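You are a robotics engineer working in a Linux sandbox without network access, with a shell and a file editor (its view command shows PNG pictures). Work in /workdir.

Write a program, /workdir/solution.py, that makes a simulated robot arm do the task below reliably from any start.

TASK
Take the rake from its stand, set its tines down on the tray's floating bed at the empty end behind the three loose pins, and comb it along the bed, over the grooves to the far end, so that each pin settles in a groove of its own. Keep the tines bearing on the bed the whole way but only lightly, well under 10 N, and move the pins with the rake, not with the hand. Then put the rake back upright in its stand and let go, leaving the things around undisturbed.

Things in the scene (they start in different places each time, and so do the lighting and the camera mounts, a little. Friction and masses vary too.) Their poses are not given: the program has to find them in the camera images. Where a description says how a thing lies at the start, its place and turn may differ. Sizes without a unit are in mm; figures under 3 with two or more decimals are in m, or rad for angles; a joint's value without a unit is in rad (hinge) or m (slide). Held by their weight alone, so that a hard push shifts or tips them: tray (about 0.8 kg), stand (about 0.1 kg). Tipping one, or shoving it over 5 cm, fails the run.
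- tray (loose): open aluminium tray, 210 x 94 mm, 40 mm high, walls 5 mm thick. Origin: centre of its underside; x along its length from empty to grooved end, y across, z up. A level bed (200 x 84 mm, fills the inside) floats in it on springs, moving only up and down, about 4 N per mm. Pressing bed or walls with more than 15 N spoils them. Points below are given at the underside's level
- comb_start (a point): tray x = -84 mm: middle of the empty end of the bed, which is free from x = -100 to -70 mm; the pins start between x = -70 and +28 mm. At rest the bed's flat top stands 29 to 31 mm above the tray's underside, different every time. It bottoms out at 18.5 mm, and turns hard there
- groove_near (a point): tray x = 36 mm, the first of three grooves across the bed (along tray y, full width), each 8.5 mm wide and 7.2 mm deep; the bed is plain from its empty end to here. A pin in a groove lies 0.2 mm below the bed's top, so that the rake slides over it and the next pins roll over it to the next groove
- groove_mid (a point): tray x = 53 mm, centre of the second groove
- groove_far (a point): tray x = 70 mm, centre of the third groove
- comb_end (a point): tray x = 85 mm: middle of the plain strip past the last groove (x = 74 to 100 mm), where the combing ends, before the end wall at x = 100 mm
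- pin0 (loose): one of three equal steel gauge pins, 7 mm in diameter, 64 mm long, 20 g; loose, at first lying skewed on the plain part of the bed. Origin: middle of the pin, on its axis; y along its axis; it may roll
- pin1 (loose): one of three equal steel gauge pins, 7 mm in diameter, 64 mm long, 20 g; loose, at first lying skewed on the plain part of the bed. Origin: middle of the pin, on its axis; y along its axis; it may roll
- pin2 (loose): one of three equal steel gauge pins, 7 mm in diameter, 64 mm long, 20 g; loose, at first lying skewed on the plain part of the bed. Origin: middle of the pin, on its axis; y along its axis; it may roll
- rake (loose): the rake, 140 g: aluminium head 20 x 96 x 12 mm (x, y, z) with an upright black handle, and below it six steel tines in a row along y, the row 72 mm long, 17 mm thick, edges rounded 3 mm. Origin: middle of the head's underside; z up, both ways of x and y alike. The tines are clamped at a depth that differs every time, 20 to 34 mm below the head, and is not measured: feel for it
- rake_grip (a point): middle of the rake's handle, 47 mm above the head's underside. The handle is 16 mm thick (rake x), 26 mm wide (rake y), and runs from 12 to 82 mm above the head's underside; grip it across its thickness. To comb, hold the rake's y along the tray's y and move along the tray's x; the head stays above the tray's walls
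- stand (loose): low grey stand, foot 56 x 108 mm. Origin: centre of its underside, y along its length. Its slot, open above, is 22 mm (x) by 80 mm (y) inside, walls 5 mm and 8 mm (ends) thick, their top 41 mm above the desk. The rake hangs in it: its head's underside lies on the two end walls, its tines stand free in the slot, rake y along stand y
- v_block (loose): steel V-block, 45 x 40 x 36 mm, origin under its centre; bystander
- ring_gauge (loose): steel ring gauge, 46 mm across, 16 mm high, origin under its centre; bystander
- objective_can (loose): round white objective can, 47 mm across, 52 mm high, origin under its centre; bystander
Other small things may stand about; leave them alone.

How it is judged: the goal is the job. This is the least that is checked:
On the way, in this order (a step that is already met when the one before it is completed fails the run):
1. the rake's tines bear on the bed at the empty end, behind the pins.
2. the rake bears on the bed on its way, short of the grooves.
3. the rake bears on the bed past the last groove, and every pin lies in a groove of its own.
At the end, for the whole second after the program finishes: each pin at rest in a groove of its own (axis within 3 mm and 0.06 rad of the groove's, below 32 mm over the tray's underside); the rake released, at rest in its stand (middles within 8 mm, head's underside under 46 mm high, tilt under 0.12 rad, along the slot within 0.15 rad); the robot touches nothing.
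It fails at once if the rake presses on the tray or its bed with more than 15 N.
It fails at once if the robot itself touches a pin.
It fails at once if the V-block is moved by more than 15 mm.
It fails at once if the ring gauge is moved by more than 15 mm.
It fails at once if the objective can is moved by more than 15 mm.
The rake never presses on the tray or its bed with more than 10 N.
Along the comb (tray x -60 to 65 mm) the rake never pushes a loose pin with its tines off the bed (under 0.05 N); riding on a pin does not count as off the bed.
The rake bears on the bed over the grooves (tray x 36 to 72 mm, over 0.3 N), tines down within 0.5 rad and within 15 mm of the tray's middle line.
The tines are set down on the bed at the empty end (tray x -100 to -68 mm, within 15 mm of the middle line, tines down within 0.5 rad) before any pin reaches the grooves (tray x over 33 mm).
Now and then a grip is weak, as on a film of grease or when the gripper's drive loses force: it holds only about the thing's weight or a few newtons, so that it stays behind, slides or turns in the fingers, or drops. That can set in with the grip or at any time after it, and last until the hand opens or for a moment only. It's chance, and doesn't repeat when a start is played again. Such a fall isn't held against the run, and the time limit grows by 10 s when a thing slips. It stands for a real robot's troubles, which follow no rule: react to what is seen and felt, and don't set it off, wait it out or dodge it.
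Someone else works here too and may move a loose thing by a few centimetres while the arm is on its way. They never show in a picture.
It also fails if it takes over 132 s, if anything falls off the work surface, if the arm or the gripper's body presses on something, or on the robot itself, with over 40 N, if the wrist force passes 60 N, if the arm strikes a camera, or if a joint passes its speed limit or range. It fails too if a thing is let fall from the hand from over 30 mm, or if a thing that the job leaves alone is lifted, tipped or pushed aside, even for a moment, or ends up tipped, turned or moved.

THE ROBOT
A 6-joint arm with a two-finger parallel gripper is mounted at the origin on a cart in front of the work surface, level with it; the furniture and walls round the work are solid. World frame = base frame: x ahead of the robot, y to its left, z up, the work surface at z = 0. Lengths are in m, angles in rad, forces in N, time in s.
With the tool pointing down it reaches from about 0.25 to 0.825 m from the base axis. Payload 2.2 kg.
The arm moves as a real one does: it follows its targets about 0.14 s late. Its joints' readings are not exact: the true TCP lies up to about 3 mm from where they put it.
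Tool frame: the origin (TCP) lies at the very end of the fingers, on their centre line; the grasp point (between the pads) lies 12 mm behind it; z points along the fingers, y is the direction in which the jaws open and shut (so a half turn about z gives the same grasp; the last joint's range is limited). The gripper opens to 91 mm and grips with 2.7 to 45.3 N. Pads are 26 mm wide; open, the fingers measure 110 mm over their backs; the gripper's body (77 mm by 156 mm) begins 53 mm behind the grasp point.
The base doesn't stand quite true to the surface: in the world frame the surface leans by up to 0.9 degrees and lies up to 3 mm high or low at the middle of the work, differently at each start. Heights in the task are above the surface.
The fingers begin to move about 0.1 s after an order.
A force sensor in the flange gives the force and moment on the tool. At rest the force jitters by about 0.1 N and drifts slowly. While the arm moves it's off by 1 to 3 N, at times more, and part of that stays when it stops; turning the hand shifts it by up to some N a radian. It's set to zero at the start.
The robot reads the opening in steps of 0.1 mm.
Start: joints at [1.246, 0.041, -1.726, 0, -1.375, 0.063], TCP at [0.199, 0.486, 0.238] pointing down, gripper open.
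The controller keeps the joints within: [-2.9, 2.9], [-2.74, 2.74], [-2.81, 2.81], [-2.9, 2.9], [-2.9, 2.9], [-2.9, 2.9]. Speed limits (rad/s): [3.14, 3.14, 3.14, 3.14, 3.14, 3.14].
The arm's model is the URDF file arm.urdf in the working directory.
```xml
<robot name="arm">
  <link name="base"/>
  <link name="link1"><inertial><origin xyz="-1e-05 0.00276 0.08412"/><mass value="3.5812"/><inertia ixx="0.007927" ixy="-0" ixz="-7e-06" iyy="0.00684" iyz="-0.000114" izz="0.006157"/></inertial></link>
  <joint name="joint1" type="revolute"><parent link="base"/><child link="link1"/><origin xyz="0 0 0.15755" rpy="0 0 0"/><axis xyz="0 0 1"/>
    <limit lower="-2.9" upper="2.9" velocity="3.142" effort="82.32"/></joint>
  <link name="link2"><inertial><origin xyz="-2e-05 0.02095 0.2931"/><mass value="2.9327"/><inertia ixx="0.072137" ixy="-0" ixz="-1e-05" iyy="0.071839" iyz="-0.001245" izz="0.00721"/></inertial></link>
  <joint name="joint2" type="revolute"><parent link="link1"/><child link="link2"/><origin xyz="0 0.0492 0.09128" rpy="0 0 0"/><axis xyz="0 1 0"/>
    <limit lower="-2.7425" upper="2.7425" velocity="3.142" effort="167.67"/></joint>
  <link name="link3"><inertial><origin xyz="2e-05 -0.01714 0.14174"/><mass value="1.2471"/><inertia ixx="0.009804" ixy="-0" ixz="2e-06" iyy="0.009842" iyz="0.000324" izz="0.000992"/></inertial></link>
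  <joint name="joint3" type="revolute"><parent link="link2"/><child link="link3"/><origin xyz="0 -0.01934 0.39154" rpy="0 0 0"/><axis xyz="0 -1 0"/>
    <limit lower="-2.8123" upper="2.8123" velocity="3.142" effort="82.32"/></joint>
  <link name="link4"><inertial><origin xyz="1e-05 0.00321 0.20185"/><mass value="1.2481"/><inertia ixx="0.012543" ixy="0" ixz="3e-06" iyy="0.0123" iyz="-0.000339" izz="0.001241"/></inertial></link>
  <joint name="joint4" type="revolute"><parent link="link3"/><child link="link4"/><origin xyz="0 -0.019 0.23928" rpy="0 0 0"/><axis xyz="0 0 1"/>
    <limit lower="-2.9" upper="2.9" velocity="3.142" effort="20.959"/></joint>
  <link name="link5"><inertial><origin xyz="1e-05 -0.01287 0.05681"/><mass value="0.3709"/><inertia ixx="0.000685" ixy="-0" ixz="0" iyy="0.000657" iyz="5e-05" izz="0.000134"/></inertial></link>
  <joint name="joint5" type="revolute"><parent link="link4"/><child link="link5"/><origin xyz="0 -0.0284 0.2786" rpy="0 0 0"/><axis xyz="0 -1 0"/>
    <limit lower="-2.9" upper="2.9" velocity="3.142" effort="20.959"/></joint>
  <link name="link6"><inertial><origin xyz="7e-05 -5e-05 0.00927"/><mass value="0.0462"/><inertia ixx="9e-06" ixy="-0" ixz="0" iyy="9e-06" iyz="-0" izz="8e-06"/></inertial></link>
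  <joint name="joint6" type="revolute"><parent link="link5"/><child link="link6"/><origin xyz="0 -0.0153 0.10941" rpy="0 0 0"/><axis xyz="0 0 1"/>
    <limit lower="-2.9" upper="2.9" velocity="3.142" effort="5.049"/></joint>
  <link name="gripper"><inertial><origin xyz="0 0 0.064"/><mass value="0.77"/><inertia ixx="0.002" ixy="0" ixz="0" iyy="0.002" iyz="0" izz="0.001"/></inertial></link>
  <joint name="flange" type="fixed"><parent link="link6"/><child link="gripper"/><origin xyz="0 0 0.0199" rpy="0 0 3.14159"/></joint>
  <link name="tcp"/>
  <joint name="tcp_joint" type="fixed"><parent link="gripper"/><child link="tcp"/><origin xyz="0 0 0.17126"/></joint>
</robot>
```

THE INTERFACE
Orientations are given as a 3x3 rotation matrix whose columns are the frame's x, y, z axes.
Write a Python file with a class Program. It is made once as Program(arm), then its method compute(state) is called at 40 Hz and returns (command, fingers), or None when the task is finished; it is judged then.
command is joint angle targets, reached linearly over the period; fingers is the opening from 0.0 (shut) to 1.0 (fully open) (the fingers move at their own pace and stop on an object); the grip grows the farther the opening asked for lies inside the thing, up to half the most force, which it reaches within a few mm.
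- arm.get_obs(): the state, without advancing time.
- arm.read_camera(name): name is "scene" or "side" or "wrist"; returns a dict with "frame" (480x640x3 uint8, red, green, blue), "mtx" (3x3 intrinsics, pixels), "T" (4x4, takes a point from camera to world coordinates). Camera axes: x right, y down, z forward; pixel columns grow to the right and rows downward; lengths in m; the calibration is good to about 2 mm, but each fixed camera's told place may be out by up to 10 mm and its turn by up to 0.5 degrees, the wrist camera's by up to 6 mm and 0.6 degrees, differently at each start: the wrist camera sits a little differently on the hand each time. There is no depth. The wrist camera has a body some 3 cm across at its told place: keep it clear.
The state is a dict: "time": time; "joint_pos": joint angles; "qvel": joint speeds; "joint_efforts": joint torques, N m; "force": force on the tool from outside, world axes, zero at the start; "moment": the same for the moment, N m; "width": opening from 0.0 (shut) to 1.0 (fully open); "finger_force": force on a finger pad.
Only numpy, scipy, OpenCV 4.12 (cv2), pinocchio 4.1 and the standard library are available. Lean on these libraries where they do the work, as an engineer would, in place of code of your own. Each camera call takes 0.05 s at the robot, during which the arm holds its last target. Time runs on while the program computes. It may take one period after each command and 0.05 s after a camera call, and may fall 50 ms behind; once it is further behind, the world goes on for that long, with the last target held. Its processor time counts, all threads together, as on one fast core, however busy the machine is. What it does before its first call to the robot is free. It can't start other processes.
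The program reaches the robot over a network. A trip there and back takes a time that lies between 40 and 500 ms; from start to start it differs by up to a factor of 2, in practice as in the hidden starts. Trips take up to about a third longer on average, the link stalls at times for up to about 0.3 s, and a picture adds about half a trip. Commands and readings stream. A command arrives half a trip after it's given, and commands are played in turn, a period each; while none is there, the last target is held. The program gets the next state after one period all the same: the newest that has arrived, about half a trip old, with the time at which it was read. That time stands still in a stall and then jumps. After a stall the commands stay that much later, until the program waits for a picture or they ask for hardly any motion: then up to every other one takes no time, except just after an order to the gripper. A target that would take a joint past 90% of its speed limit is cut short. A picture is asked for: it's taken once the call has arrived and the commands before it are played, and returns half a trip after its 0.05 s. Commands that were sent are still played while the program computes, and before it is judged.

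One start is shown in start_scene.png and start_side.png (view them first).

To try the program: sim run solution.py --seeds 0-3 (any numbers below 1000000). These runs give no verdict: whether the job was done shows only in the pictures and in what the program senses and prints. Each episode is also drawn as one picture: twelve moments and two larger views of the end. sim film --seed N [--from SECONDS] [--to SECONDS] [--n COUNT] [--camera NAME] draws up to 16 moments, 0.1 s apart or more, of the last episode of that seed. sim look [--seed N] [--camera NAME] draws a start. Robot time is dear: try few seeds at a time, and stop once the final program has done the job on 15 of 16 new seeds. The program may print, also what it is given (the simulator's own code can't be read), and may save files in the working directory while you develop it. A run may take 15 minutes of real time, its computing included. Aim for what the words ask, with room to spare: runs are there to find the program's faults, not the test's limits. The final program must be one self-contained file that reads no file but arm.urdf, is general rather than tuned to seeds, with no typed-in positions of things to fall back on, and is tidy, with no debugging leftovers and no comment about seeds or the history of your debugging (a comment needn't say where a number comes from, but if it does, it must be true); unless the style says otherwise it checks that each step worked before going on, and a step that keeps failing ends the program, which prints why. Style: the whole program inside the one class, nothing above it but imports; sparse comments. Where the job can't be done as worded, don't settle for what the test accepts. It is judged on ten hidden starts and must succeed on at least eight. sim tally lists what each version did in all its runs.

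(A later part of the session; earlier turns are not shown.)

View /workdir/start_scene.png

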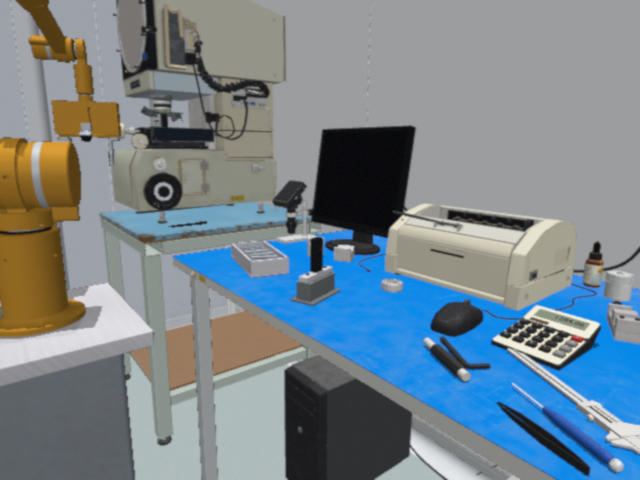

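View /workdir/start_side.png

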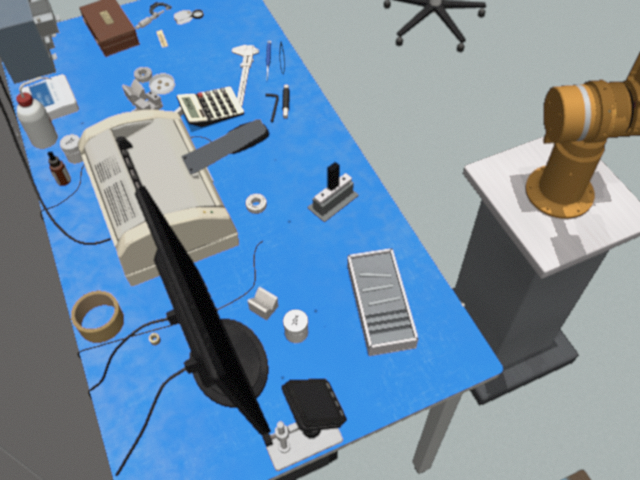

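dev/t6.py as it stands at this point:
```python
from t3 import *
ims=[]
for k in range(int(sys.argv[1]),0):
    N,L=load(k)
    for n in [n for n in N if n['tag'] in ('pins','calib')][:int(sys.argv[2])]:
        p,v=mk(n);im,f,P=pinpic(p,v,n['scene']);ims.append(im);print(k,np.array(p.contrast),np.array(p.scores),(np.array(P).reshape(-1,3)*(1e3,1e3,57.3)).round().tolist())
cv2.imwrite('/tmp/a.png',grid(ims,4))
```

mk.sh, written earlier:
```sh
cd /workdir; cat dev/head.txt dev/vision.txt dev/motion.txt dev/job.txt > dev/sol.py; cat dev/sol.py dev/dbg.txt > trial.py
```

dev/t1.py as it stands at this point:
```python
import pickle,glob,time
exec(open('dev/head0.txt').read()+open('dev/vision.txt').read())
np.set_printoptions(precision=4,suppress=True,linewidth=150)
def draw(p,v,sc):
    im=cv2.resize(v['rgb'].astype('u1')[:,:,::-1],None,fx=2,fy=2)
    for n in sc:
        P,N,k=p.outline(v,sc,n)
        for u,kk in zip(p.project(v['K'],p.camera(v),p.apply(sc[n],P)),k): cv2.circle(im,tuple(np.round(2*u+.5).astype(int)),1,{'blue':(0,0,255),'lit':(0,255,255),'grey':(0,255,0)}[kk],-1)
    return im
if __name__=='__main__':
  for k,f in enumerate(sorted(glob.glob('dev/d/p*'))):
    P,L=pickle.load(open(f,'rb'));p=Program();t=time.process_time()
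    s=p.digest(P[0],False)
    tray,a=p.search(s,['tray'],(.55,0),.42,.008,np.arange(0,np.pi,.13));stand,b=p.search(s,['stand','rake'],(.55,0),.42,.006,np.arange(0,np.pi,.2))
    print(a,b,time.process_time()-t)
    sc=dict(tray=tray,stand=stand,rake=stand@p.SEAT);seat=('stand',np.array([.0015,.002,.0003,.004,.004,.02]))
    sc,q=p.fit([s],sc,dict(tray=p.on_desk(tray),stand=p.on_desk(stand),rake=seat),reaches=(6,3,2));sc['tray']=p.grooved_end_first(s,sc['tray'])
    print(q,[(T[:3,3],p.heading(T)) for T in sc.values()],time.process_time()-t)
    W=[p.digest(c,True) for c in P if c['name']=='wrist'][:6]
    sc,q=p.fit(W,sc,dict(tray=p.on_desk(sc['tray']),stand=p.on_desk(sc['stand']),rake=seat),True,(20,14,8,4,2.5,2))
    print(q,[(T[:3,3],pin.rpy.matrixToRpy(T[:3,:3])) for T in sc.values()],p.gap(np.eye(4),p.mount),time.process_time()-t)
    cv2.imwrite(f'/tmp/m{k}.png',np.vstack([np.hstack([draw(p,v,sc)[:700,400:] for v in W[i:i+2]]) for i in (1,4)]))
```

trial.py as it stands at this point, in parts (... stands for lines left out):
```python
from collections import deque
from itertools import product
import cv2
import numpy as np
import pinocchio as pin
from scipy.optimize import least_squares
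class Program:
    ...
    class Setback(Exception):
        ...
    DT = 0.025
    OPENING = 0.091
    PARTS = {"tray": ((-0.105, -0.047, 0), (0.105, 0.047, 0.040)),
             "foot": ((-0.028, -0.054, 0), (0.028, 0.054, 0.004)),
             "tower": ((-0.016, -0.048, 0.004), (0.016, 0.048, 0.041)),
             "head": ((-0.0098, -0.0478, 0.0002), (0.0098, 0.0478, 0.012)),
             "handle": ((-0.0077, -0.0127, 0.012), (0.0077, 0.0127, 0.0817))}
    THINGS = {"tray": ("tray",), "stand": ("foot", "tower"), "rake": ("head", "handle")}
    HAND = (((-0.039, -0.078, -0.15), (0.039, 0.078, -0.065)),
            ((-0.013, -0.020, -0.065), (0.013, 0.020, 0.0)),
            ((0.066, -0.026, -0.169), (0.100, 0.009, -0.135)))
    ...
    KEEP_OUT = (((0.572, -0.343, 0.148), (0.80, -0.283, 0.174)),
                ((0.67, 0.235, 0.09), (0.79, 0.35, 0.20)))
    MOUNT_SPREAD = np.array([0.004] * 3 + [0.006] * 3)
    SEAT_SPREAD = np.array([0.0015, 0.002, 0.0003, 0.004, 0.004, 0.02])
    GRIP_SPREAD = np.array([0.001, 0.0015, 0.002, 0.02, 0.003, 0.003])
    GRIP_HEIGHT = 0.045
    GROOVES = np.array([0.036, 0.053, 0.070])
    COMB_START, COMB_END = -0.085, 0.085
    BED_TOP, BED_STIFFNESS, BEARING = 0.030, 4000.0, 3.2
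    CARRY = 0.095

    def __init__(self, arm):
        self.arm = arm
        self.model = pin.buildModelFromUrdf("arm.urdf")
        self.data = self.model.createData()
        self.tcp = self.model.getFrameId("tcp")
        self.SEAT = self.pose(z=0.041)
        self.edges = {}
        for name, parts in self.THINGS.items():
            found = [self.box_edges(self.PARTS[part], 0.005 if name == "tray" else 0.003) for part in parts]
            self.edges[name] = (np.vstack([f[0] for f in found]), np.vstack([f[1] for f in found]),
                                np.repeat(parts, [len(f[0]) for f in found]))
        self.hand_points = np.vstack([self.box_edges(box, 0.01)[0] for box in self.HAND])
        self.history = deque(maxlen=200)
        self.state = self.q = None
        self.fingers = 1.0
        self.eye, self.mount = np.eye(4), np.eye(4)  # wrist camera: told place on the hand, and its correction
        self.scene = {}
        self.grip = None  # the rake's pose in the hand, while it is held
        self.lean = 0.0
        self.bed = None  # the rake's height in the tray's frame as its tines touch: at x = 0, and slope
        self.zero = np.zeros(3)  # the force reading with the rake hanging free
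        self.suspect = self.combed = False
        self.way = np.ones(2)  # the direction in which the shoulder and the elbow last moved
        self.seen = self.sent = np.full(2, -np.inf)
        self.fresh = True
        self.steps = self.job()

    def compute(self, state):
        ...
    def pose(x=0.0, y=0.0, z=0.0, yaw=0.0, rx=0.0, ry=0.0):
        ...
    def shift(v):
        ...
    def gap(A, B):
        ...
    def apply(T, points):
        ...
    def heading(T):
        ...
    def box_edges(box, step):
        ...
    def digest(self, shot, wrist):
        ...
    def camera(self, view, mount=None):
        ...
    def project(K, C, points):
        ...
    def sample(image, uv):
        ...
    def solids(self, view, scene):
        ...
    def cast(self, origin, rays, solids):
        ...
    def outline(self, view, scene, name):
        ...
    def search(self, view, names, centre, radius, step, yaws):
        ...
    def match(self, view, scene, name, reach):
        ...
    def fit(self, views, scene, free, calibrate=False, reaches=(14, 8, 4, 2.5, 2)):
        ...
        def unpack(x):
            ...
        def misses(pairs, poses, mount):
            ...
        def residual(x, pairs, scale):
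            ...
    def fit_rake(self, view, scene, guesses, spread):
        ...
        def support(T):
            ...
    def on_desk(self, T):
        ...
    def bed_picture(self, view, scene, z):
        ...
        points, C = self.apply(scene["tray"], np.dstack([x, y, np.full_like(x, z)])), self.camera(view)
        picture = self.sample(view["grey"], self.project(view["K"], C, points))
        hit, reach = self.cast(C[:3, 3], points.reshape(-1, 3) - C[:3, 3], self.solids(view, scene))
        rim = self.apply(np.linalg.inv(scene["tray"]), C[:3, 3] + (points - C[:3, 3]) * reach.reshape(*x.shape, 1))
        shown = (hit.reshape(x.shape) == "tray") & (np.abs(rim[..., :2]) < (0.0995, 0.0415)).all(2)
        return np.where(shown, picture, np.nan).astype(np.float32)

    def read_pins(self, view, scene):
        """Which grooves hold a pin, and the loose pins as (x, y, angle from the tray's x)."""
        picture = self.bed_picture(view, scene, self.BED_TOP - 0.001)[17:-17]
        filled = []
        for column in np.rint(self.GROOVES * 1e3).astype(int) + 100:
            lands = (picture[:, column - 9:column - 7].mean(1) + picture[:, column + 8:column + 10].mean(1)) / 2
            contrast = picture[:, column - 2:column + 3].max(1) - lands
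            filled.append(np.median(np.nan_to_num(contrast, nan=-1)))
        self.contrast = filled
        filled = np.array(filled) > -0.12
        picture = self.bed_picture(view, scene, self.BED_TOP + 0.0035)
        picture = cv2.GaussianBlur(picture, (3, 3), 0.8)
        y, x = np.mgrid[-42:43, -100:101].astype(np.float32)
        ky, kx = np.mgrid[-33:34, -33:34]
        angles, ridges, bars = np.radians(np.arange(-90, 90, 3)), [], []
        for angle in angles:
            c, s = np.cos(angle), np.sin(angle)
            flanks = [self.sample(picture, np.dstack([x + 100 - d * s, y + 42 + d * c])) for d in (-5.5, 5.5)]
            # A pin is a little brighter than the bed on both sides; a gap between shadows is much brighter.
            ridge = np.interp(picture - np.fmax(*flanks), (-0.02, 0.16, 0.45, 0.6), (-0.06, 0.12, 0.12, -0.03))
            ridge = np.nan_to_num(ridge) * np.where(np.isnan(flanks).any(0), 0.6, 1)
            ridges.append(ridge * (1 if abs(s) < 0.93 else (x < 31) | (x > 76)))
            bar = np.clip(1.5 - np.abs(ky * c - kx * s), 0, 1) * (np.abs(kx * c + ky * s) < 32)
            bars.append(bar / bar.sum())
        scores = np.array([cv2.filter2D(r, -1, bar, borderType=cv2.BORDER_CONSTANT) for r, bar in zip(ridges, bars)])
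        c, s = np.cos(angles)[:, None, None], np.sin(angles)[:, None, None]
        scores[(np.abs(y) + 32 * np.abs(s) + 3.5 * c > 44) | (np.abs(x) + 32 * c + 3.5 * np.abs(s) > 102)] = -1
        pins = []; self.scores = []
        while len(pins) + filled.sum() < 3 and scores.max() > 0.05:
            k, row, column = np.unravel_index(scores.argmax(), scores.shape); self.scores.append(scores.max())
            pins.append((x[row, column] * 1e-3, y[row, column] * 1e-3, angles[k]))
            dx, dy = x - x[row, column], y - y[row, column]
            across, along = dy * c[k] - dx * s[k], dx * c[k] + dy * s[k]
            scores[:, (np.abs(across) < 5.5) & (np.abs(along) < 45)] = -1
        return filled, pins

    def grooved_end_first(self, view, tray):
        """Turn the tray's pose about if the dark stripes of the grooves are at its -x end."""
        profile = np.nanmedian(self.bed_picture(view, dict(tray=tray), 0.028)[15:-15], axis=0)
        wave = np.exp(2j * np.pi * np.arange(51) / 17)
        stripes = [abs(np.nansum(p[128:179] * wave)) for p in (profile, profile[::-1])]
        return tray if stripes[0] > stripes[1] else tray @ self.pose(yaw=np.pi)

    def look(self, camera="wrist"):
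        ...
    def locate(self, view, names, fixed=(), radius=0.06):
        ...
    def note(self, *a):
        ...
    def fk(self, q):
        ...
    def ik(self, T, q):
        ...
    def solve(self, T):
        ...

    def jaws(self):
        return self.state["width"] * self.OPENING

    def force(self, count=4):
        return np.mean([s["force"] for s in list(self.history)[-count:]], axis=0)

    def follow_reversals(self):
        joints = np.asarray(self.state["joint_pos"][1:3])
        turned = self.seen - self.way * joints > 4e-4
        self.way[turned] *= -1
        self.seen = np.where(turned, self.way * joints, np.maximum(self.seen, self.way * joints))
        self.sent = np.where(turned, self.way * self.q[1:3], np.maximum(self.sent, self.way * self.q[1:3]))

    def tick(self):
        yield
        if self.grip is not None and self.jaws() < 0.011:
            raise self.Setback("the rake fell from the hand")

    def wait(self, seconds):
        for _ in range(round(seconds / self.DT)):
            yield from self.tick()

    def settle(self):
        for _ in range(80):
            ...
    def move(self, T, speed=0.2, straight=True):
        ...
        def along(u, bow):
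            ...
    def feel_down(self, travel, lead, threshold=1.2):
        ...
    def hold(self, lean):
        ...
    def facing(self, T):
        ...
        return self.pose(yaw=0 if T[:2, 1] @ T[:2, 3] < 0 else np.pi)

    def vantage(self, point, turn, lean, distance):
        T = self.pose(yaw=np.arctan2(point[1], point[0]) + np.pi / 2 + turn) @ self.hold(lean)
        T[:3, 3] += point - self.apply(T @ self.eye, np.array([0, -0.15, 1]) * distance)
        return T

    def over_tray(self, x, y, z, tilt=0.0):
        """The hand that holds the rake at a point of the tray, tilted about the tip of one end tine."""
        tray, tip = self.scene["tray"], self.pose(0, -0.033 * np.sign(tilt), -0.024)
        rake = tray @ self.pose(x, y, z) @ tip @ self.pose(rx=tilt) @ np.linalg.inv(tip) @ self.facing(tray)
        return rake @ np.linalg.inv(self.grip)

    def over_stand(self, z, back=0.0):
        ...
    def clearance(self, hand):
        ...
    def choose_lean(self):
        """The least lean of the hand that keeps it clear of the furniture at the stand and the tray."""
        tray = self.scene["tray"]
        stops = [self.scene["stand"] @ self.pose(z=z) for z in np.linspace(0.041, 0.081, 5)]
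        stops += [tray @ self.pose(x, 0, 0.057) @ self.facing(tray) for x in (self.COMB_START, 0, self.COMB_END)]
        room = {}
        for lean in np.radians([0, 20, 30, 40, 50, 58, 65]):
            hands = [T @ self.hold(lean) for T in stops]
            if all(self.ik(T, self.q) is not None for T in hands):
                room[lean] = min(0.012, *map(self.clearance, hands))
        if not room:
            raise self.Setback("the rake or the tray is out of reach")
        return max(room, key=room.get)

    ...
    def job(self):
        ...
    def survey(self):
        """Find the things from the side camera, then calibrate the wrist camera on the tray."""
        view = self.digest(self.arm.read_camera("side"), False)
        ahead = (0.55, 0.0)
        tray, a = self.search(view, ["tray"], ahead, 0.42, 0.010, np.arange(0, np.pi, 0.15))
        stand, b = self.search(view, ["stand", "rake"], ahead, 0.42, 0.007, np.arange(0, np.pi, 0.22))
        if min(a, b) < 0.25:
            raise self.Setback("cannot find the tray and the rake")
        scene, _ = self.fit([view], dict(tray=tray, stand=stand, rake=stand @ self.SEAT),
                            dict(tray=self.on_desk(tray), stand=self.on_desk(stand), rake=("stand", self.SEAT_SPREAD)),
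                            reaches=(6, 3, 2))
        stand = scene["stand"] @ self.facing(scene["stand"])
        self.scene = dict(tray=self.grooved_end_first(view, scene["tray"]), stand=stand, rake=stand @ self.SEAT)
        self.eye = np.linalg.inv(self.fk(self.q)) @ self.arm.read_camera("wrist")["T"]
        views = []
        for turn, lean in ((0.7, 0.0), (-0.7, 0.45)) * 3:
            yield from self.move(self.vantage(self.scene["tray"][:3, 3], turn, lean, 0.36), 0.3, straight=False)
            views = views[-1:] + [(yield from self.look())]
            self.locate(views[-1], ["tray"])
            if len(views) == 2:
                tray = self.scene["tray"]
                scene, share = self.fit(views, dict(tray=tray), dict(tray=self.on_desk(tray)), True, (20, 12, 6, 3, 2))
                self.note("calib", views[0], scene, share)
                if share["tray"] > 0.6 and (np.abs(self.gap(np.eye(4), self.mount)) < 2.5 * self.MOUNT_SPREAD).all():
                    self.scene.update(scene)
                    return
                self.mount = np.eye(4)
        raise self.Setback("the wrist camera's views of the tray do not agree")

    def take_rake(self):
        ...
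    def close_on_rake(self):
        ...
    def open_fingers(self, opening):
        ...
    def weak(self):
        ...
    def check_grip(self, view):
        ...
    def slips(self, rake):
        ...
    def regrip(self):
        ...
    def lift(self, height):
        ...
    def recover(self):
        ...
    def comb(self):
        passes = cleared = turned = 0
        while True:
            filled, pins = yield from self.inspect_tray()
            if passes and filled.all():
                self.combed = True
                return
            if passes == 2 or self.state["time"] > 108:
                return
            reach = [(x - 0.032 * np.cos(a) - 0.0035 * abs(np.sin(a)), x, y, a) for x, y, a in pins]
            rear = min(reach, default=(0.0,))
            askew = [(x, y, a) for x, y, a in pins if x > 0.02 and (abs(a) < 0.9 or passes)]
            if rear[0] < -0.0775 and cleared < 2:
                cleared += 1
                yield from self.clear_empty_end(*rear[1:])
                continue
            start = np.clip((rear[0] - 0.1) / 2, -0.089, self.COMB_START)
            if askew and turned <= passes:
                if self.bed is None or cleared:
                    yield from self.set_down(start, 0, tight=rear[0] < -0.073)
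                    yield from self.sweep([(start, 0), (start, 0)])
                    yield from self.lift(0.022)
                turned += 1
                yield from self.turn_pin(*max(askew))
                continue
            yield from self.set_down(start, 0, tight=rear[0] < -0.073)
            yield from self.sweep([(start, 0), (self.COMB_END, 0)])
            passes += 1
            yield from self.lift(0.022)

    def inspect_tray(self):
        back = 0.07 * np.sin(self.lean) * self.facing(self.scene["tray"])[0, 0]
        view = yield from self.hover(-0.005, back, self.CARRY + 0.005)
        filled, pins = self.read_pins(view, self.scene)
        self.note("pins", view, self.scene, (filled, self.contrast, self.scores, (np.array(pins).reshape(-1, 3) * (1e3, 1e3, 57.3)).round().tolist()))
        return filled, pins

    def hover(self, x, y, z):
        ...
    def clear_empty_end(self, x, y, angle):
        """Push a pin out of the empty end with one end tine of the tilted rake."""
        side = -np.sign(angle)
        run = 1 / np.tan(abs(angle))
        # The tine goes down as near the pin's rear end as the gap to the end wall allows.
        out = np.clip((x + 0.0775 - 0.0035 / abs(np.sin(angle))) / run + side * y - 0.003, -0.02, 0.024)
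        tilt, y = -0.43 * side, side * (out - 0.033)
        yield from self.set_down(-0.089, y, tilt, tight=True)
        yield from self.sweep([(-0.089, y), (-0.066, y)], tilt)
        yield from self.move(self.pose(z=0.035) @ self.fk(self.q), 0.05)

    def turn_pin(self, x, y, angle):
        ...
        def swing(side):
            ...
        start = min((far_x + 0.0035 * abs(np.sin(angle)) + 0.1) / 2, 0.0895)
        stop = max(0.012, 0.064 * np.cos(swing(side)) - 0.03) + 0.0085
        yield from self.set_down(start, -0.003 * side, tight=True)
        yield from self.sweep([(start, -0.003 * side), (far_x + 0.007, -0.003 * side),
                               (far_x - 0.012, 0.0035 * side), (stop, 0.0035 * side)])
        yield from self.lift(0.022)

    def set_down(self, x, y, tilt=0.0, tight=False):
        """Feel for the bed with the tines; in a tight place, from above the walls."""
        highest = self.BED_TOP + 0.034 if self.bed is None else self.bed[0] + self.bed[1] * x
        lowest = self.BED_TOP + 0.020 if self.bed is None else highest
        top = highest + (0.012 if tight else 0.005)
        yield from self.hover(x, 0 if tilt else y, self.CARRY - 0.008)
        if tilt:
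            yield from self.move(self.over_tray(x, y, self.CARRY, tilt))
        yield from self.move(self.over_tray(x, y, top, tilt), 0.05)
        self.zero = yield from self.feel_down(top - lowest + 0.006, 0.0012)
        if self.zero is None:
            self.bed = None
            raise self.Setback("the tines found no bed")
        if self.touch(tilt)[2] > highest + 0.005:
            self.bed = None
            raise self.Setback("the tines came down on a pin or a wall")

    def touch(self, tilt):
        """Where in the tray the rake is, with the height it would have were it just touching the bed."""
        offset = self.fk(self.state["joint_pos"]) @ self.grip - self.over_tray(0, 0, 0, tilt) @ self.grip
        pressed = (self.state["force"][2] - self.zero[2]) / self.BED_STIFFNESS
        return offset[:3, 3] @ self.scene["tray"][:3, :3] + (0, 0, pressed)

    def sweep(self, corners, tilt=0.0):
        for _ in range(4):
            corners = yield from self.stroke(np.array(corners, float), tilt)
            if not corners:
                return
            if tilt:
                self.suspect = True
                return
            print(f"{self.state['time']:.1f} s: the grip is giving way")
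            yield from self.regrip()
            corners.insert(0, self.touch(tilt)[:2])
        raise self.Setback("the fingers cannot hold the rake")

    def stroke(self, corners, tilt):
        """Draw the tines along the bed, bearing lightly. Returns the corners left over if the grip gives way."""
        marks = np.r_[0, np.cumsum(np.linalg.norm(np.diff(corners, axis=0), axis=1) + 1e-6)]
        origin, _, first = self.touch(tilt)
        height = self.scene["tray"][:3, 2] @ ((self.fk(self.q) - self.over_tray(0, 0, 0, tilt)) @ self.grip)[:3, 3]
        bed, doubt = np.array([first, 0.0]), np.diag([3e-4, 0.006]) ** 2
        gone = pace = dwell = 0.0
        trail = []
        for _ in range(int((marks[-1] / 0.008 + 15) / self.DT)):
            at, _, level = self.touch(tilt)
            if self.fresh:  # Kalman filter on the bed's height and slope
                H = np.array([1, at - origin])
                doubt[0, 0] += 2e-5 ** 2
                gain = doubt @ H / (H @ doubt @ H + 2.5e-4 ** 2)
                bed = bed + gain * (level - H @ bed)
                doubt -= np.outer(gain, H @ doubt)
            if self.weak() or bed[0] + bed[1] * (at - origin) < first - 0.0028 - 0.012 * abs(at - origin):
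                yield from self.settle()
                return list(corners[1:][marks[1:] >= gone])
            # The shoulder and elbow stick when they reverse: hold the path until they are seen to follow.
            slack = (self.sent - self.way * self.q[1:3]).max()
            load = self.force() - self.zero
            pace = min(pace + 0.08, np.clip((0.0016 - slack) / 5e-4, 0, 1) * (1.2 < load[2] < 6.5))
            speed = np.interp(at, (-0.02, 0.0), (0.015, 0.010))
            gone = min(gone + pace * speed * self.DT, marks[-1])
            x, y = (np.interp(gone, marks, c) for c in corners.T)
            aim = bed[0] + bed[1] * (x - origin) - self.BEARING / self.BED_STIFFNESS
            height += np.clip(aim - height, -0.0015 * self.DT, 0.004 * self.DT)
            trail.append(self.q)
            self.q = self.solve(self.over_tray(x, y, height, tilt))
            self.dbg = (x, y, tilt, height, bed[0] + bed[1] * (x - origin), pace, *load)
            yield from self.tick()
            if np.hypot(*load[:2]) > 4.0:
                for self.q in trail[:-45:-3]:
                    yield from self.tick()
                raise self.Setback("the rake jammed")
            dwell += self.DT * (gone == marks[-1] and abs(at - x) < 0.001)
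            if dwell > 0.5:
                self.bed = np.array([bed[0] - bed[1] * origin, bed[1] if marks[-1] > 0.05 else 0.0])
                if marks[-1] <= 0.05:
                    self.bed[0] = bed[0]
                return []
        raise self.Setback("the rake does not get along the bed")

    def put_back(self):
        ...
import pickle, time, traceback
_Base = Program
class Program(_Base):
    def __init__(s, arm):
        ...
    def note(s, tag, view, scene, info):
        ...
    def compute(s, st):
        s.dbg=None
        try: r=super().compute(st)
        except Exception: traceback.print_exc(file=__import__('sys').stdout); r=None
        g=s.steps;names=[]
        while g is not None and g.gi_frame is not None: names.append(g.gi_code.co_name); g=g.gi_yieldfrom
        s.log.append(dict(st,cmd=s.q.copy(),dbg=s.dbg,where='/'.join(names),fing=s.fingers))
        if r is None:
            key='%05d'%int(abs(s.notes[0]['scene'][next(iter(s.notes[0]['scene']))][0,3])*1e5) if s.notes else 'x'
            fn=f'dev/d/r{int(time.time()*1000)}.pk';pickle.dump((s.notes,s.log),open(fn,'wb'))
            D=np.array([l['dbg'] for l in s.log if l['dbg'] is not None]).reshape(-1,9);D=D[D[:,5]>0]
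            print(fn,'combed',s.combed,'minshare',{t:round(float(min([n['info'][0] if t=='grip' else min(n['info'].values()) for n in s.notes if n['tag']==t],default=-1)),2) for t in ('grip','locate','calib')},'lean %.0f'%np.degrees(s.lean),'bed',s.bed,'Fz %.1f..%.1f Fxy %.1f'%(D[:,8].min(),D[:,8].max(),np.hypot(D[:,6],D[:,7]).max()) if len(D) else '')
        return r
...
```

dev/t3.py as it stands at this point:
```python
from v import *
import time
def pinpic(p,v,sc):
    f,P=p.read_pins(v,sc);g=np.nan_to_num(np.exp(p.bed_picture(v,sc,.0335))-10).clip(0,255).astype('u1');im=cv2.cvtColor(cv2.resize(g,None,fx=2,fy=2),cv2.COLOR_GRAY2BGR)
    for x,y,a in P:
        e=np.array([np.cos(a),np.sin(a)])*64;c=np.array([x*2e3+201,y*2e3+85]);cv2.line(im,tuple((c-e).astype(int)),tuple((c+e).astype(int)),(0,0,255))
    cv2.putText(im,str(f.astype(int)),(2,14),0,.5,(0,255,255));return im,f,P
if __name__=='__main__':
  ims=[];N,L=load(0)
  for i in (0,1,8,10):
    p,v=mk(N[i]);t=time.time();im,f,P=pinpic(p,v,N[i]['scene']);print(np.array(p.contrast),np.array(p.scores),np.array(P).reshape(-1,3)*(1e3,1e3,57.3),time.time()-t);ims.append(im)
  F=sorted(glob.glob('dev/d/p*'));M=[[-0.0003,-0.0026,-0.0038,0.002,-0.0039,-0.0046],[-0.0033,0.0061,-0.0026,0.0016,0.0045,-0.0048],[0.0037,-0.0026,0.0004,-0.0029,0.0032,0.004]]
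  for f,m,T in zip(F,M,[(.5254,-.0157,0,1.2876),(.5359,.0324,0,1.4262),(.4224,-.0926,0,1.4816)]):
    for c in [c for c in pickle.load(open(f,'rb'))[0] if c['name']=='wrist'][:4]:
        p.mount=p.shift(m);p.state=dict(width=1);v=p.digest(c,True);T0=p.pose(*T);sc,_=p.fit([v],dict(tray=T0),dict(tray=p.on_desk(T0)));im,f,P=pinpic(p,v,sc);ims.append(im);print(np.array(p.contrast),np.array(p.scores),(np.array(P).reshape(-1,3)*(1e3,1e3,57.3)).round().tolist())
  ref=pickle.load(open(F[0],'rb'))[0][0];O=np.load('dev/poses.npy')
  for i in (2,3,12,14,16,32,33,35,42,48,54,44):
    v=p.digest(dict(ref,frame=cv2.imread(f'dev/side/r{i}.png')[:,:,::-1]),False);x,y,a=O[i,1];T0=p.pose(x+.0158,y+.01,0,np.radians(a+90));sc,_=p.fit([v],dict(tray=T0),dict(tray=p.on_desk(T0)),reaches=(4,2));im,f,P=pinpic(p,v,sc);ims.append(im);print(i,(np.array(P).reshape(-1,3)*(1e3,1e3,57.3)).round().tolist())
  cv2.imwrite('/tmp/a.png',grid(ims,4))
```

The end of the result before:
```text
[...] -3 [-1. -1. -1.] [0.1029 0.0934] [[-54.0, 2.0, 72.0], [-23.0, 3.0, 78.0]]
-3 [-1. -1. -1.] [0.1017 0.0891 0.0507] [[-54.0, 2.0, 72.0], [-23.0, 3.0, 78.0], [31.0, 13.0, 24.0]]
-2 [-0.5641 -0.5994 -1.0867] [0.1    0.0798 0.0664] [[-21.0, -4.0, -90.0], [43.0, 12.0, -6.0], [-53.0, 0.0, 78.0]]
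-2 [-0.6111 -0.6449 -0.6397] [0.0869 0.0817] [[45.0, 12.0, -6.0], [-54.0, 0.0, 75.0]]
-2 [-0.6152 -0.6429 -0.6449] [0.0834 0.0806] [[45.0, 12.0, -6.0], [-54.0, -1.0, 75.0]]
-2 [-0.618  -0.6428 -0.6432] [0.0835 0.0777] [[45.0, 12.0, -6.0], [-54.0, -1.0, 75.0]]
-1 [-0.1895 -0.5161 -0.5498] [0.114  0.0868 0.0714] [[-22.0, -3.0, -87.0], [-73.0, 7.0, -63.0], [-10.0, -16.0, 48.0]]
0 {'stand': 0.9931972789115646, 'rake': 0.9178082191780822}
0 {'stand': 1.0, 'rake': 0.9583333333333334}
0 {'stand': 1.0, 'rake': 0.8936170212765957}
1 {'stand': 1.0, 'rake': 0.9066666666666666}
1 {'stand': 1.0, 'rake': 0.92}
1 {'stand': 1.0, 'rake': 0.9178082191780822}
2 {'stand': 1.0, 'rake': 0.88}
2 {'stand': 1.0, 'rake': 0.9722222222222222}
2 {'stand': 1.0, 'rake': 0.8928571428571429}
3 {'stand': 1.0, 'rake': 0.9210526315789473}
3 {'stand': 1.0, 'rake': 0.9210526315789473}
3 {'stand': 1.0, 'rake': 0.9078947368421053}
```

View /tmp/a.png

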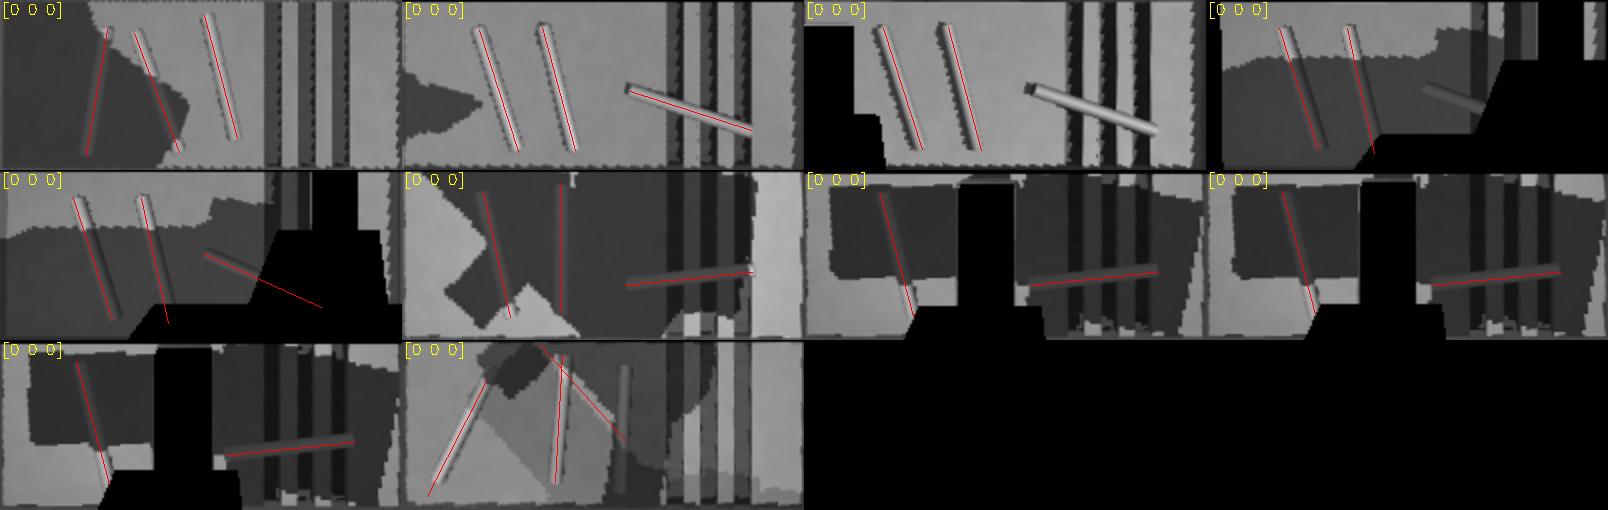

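```bash
cd /workdir; python - <<'E'
s=open('dev/vision.txt').read()
a=s.index("    def read_pins");b=s.index("    def grooved_end_first")
s=s[:a]+'''    def filled_grooves(self, view):
        """A groove is darker than the bed beside it, unless a pin lies in it."""
        picture = self.bed_picture(view, self.scene, self.BED_TOP - 0.001)[17:-17]
        contrast = []
        for column in np.rint(self.GROOVES * 1e3).astype(int) + 100:
            lands = picture[:, column + np.array([-9, -8, 8, 9])].mean(1)
            contrast.append(np.median(np.nan_to_num(picture[:, column - 2:column + 3].max(1) - lands, nan=-1)))
        self.contrast = contrast
        return np.array(contrast) > -0.08

    def pin_evidence(self, view, scene):
        """For each angle and place on the bed, how much the picture shows a pin there."""
        picture = cv2.GaussianBlur(self.bed_picture(view, scene, self.BED_TOP + 0.0035), (3, 3), 0.8)
        closed = cv2.morphologyEx(np.nan_to_num(picture), cv2.MORPH_CLOSE, np.ones((1, 13)))
        picture[:, 127:180] += (closed - picture)[:, 127:180]
        y, x = np.mgrid[:85, :201]
        ky, kx = np.mgrid[-33:34, -33:34]
        scores = []
        for c, s in zip(np.cos(self.ANGLES), np.sin(self.ANGLES)):
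            flanks = [self.sample(picture, np.dstack([x - d * s, y + d * c])) for d in (-5.5, 5.5)]
            # A pin is a little brighter than the bed on both sides; a gap between shadows is much brighter.
            ridge = np.interp(picture - np.fmax(*flanks), (-0.02, 0.16, 0.45, 0.6), (-0.05, 0.12, 0.12, -0.02))
            ridge = np.nan_to_num(ridge) * np.where(np.isnan(flanks).any(0), 0.6, 1)
            bar = np.clip(1.5 - np.abs(ky * c - kx * s), 0, 1) * (np.abs(kx * c + ky * s) < 32)
            score = cv2.filter2D(ridge, -1, bar / bar.sum(), borderType=cv2.BORDER_CONSTANT)
            fits = (np.abs(y - 42) + 32 * abs(s) + 3.5 * c < 44) & (np.abs(x - 100) + 32 * c + 3.5 * abs(s) < 102)
            in_groove = (abs(s) > 0.97) & (x > 131) & (x < 176)
            scores.append(np.where(fits & ~in_groove, score, -1))
        return np.array(scores)

    def loose_pins(self, count):
        """Up to count pins, as (x, y, angle from the tray's x), from the views since pins were last pushed."""
        scores, pins = np.mean(self.evidence, axis=0), []
        y, x = np.mgrid[-42:43, -100:101] * 1e-3
        self.scores = []
        while len(pins) < count and scores.max() > 0.045:
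            k, row, column = np.unravel_index(scores.argmax(), scores.shape)
            self.scores.append(scores.max())
            pins.append((x[row, column], y[row, column], self.ANGLES[k]))
            dx, dy, c, s = x - x[row, column], y - y[row, column], np.cos(self.ANGLES[k]), np.sin(self.ANGLES[k])
            scores[:, (np.abs(dy * c - dx * s) < 0.0065) & (np.abs(dx * c + dy * s) < 0.045)] = -1
        return pins

'''+s[b:]
open('dev/vision.txt','w').write(s)
s=open('dev/head.txt').read()
s=s.replace("    COMB_START,","    ANGLES = np.radians(np.arange(-88.5, 90, 3))\n    COMB_START,").replace("        self.scene = {}\n","        self.scene = {}\n        self.evidence = []\n")
open('dev/head.txt','w').write(s)
s=open('dev/job.txt').read()
s=s.replace('''                    self.scene.update(scene)
''','''                    self.scene.update(scene)
                    self.evidence = [self.pin_evidence(view, scene) for view in views]
''')
s=s.replace('''        filled, pins = self.read_pins(view, self.scene)
''','''        self.evidence.append(self.pin_evidence(view, self.scene))
        filled = self.filled_grooves(view)
        pins = self.loose_pins(3 - filled.sum())
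''')
s=s.replace('''    def sweep(self, corners, tilt=0.0):
''','''    def sweep(self, corners, tilt=0.0):
        self.evidence = []
''')
s=s.replace("(filled, self.contrast, self.scores,","(filled.astype(int), np.array(self.contrast), np.array(self.scores),")
open('dev/job.txt','w').write(s)
s=open('dev/t3.py').read()
s=s.replace("f,P=p.read_pins(v,sc);","p.evidence=[p.pin_evidence(v,sc)];f=p.filled_grooves(v);P=p.loose_pins(3-f.sum());")
open('dev/t3.py','w').write(s)
E
sh dev/mk.sh; OMP_NUM_THREADS=1 python dev/t6.py -4 2;  sim run trial.py --seeds 3;  sim run trial.py --seeds 49
```

```text
-4 [-0.6273 -0.6076 -0.6037] [0.1148 0.0989 0.0799] [[10.0, -4.0, 77.0], [-52.0, 3.0, -83.0], [-22.0, 4.0, 71.0]]
-3 [-0.5906 -0.5989 -0.5815] [0.1183 0.116  0.1004] [[-22.0, 2.0, 77.0], [-52.0, 3.0, 71.0], [44.0, 13.0, 20.0]]
-3 [-0.6003 -0.802  -1.1416] [0.0722 0.0701 0.0649] [[-51.0, 2.0, 71.0], [-20.0, 2.0, 77.0], [47.0, 13.0, 20.0]]
-2 [-0.5641 -0.5994 -1.0867] [0.1115 0.1002 0.0692] [[43.0, 11.0, -5.0], [-21.0, -5.0, 89.0], [-53.0, 0.0, 77.0]]
-2 [-0.6111 -0.6449 -0.6397] [0.12   0.0851] [[44.0, 11.0, -8.0], [-54.0, -1.0, 77.0]]
-1 [-0.1895 -0.5161 -0.5498] [0.114  0.0882 0.0791] [[-22.0, -3.0, -89.0], [-73.0, 7.0, -65.0], [11.0, 2.0, -89.0]]
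seed 3: stopped at 132.01 s: out of time (132.01 s, 2.24 s of it while the program computed)
  peaks (forces smoothed over 0.04 s; joint_speed as a share of its limit): {'wrist_N': 4.86, 'joint_speed': 0.62}
  printed:
    /workdir/trial.py:351: RuntimeWarning: All-NaN slice encountered
      profile = np.nanmedian(self.bed_picture(view, dict(tray=tray), 0.028)[15:-15], axis=0)
    19.3 pins (array([0, 0, 0]), array([-0.607, -0.637, -0.642], dtype=float32), array([0.103, 0.083, 0.067]), [[44.0, 10.0, -8.0], [-54.0, -1.0, 77.0], [-21.0, -5.0, -89.0]]) 
    61.8 s: the rake does not get along the bed
    63.9 pins (array([0, 0, 0]), array([-0.608, -0.635, -0.643], dtype=float32), array([0.086, 0.073]), [[-54.0, -1.0, 77.0], [21.0, 12.0, -17.0]]) 
    95.3 s: the rake does not get along the bed
    97.3 pins (array([0, 0, 0]), array([-0.627, -0.642, -0.643], dtype=float32), array([0.086, 0.082, 0.048]), [[-54.0, -1.0, 77.0], [-33.0, -2.0, -89.0], [2.0, 11.0, -32.0]]) 
    124.9 pins (array([1, 1, 0]), array([ 0.241,  0.218, -0.644], dtype=float32), array([0.054]), [[48.0, 39.0, 2.0]]) 
seed 3 drawn, picture: /workdir/pics/film_10_3.png
1 run
seed 49: ran (79.43 s, 2.31 s of it while the program computed)
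  peaks (forces smoothed over 0.04 s; joint_speed as a share of its limit): {'wrist_N': 6.73, 'joint_speed': 0.65}
  printed:
    /workdir/trial.py:351: RuntimeWarning: All-NaN slice encountered
      profile = np.nanmedian(self.bed_picture(view, dict(tray=tray), 0.028)[15:-15], axis=0)
    19.1 pins (array([0, 0, 0]), array([-0.526, -0.212, -0.575], dtype=float32), array([0.105, 0.077]), [[-70.0, 0.0, -65.0], [-22.0, -4.0, -86.0]]) 
    39.7 pins (array([0, 0, 0]), array([-0.527, -0.203, -0.577], dtype=float32), array([0.111]), [[-53.0, 8.0, -65.0]]) 
    65.1 pins (array([1, 1, 1]), array([0.315, 0.565, 0.291], dtype=float32), array([], dtype=float64), []) 
    dev/d/r1799219951825.pk combed True minshare {'grip': 0.96, 'locate': 0.88, 'calib': 1.0} lean 0 bed [ 0.05721871 -0.00458188] Fz 1.4..5.4 Fxy 2.2
seed 49 drawn, picture: /workdir/pics/film_11_49.png
1 run
```

```bash
cd /workdir; sim film --seed 3 --from 107 --to 125 --n 16 --camera wrist
```

```text
picture: /workdir/pics/part_1_3.png
```

View /workdir/pics/part_1_3.png

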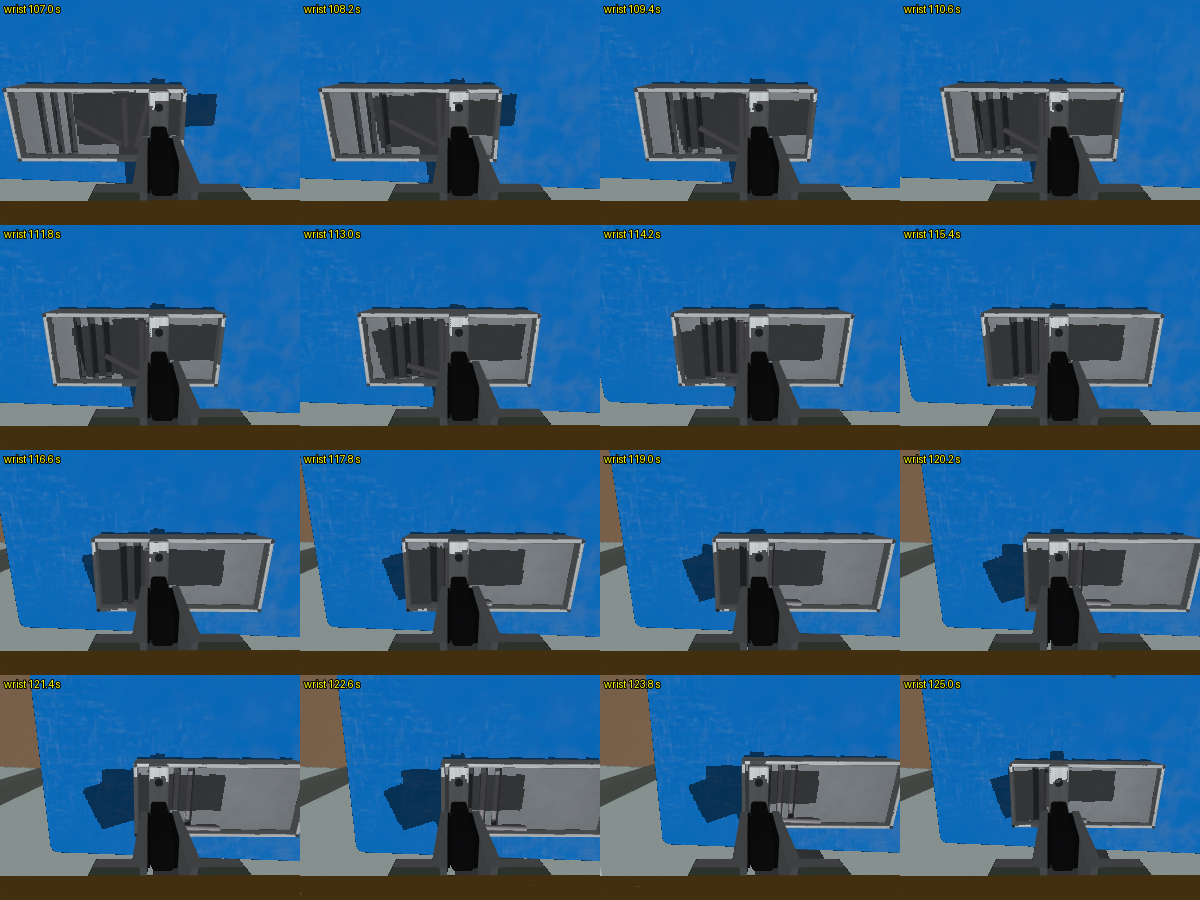

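```bash
cd /workdir; python - <<'E'
s=open('dev/motion.txt').read()
a=s.index("    def follow_reversals");b=s.index("    def tick")
s=s[:a]+'''    def follow_reversals(self):
        joints = np.asarray(self.state["joint_pos"][1:3])
        turned = self.seen - self.way * joints > 3e-4
        self.way[turned] *= -1
        self.seen = np.where(turned, self.way * joints, np.maximum(self.seen, self.way * joints))
        self.sent.append(self.q[1:3])

    def slack(self):
        """How far the shoulder's or elbow's target has turned back without the joint being seen to follow."""
        farthest = np.maximum(self.seen, (self.way * np.array(self.sent)).max(0))
        return (farthest - self.way * self.q[1:3]).max()

'''+s[b:]
s=s.replace("def over_tray(self, x, y, z, tilt=0.0):","def over_tray(self, x, y, z, tilt=0.0, yaw=0.0):").replace("tray @ self.pose(x, y, z) @ tip","tray @ self.pose(x, y, z, yaw) @ tip")
open('dev/motion.txt','w').write(s)
s=open('dev/head.txt').read()
s=s.replace("self.seen = self.sent = np.full(2, -np.inf)","self.seen, self.sent = np.full(2, -np.inf), deque(maxlen=32)")
open('dev/head.txt','w').write(s)
s=open('dev/vision.txt').read()
s=s.replace("np.nanmedian(self.bed_picture(view, dict(tray=tray), 0.028)[15:-15], axis=0)","np.median(self.bed_picture(view, dict(tray=tray), 0.028)[15:-15], axis=0)")
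open('dev/vision.txt','w').write(s)
s=open('dev/job.txt').read()
s=s.replace("[(start, 0), (start, 0)]","[(start, 0, 0), (start, 0, 0)]").replace("[(start, 0), (self.COMB_END, 0)]","[(start, 0, 0), (self.COMB_END, 0, 0)]").replace("[(-0.089, y), (-0.066, y)]","[(-0.089, y, 0), (-0.066, y, 0)]")
a=s.index("\n        def swing");b=s.index("    def set_down")
s=s[:a]+'''        side = 1 if angle + far_y / 0.08 > 0 else -1
        start = min((far_x + 0.0035 * abs(np.sin(angle)) + 0.1) / 2, 0.0895)
        y, yaw = 0.003 * side, -0.52 * side
        yield from self.set_down(start, -y, tight=True)
        yield from self.sweep([(start, -y, 0), (0.084, -y, 0.15 * yaw), (0.071, 0, yaw), (0.055, y, yaw),
                               (0.038, y, yaw), (0.018, y, 0)])
        yield from self.lift(0.022)

'''+s[b:]
s=s.replace("corners.insert(0, self.touch(tilt)[:2])",'''rake = self.gap(self.over_tray(0, 0, 0) @ self.grip, self.fk(self.q) @ self.grip)
            corners.insert(0, (*self.touch(tilt)[:2], rake[5]))''')
s=s.replace("np.linalg.norm(np.diff(corners, axis=0), axis=1)","np.linalg.norm(np.diff(corners, axis=0) * (1, 1, 0.03), axis=1)")
s=s.replace("            slack = (self.sent - self.way * self.q[1:3]).max()\n","").replace("(0.0016 - slack)","(0.0017 - self.slack())")
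s=s.replace("x, y = (np.interp(gone","x, y, yaw = (np.interp(gone").replace("self.over_tray(x, y, height, tilt))\n            self.dbg = (x, y, tilt,","self.over_tray(x, y, height, tilt, yaw))\n            self.dbg = (x, y, yaw,")
s=s.replace("if np.hypot(*load[:2]) > 4.0:","if np.hypot(*load[:2]) > 4.0 + 9 * np.abs(corners[:, 2]).max():  # turning the hand shifts the reading")
open('dev/job.txt','w').write(s)
s=open('dev/dbg.txt').read()
s=s.replace("        if r is None:","        if st['time']>129: r=None; print('DEBUG CUT')\n        if r is None:")
open('dev/dbg.txt','w').write(s)
E
sh dev/mk.sh; sim run trial.py --seeds 3; sim run trial.py --seeds 32
```

```text
seed 3: ran (121.87 s, 2.42 s of it while the program computed)
  peaks (forces smoothed over 0.04 s; joint_speed as a share of its limit): {'wrist_N': 7.34, 'joint_speed': 0.62}
  printed:
    19.3 pins (array([0, 0, 0]), array([-0.61 , -0.639, -0.641], dtype=float32), array([0.103, 0.084, 0.067]), [[44.0, 10.0, -8.0], [-54.0, -1.0, 77.0], [-21.0, -5.0, -89.0]]) 
    52.2 pins (array([0, 0, 0]), array([-0.613, -0.639, -0.635], dtype=float32), array([0.09, 0.08]), [[-40.0, -4.0, -89.0], [-55.0, -3.0, 77.0]]) 
    78.6 pins (array([1, 1, 0]), array([ 0.244,  0.221, -0.645], dtype=float32), array([], dtype=float64), []) 
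    106.3 pins (array([1, 1, 0]), array([ 0.242,  0.221, -0.645], dtype=float32), array([], dtype=float64), []) 
    stopped: the rake is back, but not every pin lies in a groove
    dev/d/r1799220275178.pk combed False minshare {'grip': 1.0, 'locate': 0.85, 'calib': 1.0} lean 0 bed [ 0.06158356 -0.00310052] Fz 1.2..5.7 Fxy 3.2
seed 3 drawn, picture: /workdir/pics/film_12_3.png
1 run
seed 32: ran (123.6 s, 2.58 s of it while the program computed)
  peaks (forces smoothed over 0.04 s; joint_speed as a share of its limit): {'wrist_N': 6.11, 'joint_speed': 0.59}
  printed:
    19.8 pins (array([0, 0, 0]), array([-0.294, -0.289, -0.494], dtype=float32), array([0.061]), [[46.0, -15.0, 5.0]]) 
    54.3 pins (array([0, 0, 0]), array([-0.612, -0.611, -0.517], dtype=float32), array([0.091]), [[-55.0, 0.0, -86.0]]) 
    81.0 pins (array([1, 1, 0]), array([ 0.121,  0.104, -0.513], dtype=float32), array([], dtype=float64), []) 
    107.5 pins (array([1, 1, 0]), array([ 0.127,  0.098, -0.515], dtype=float32), array([], dtype=float64), []) 
    stopped: the rake is back, but not every pin lies in a groove
    dev/d/r1799220412802.pk combed False minshare {'grip': 1.0, 'locate': 0.82, 'calib': 1.0} lean 0 bed [ 0.05357587 -0.00699282] Fz 1.2..6.0 Fxy 1.4
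seed 32 drawn, picture: /workdir/pics/film_13_32.png
1 run
```

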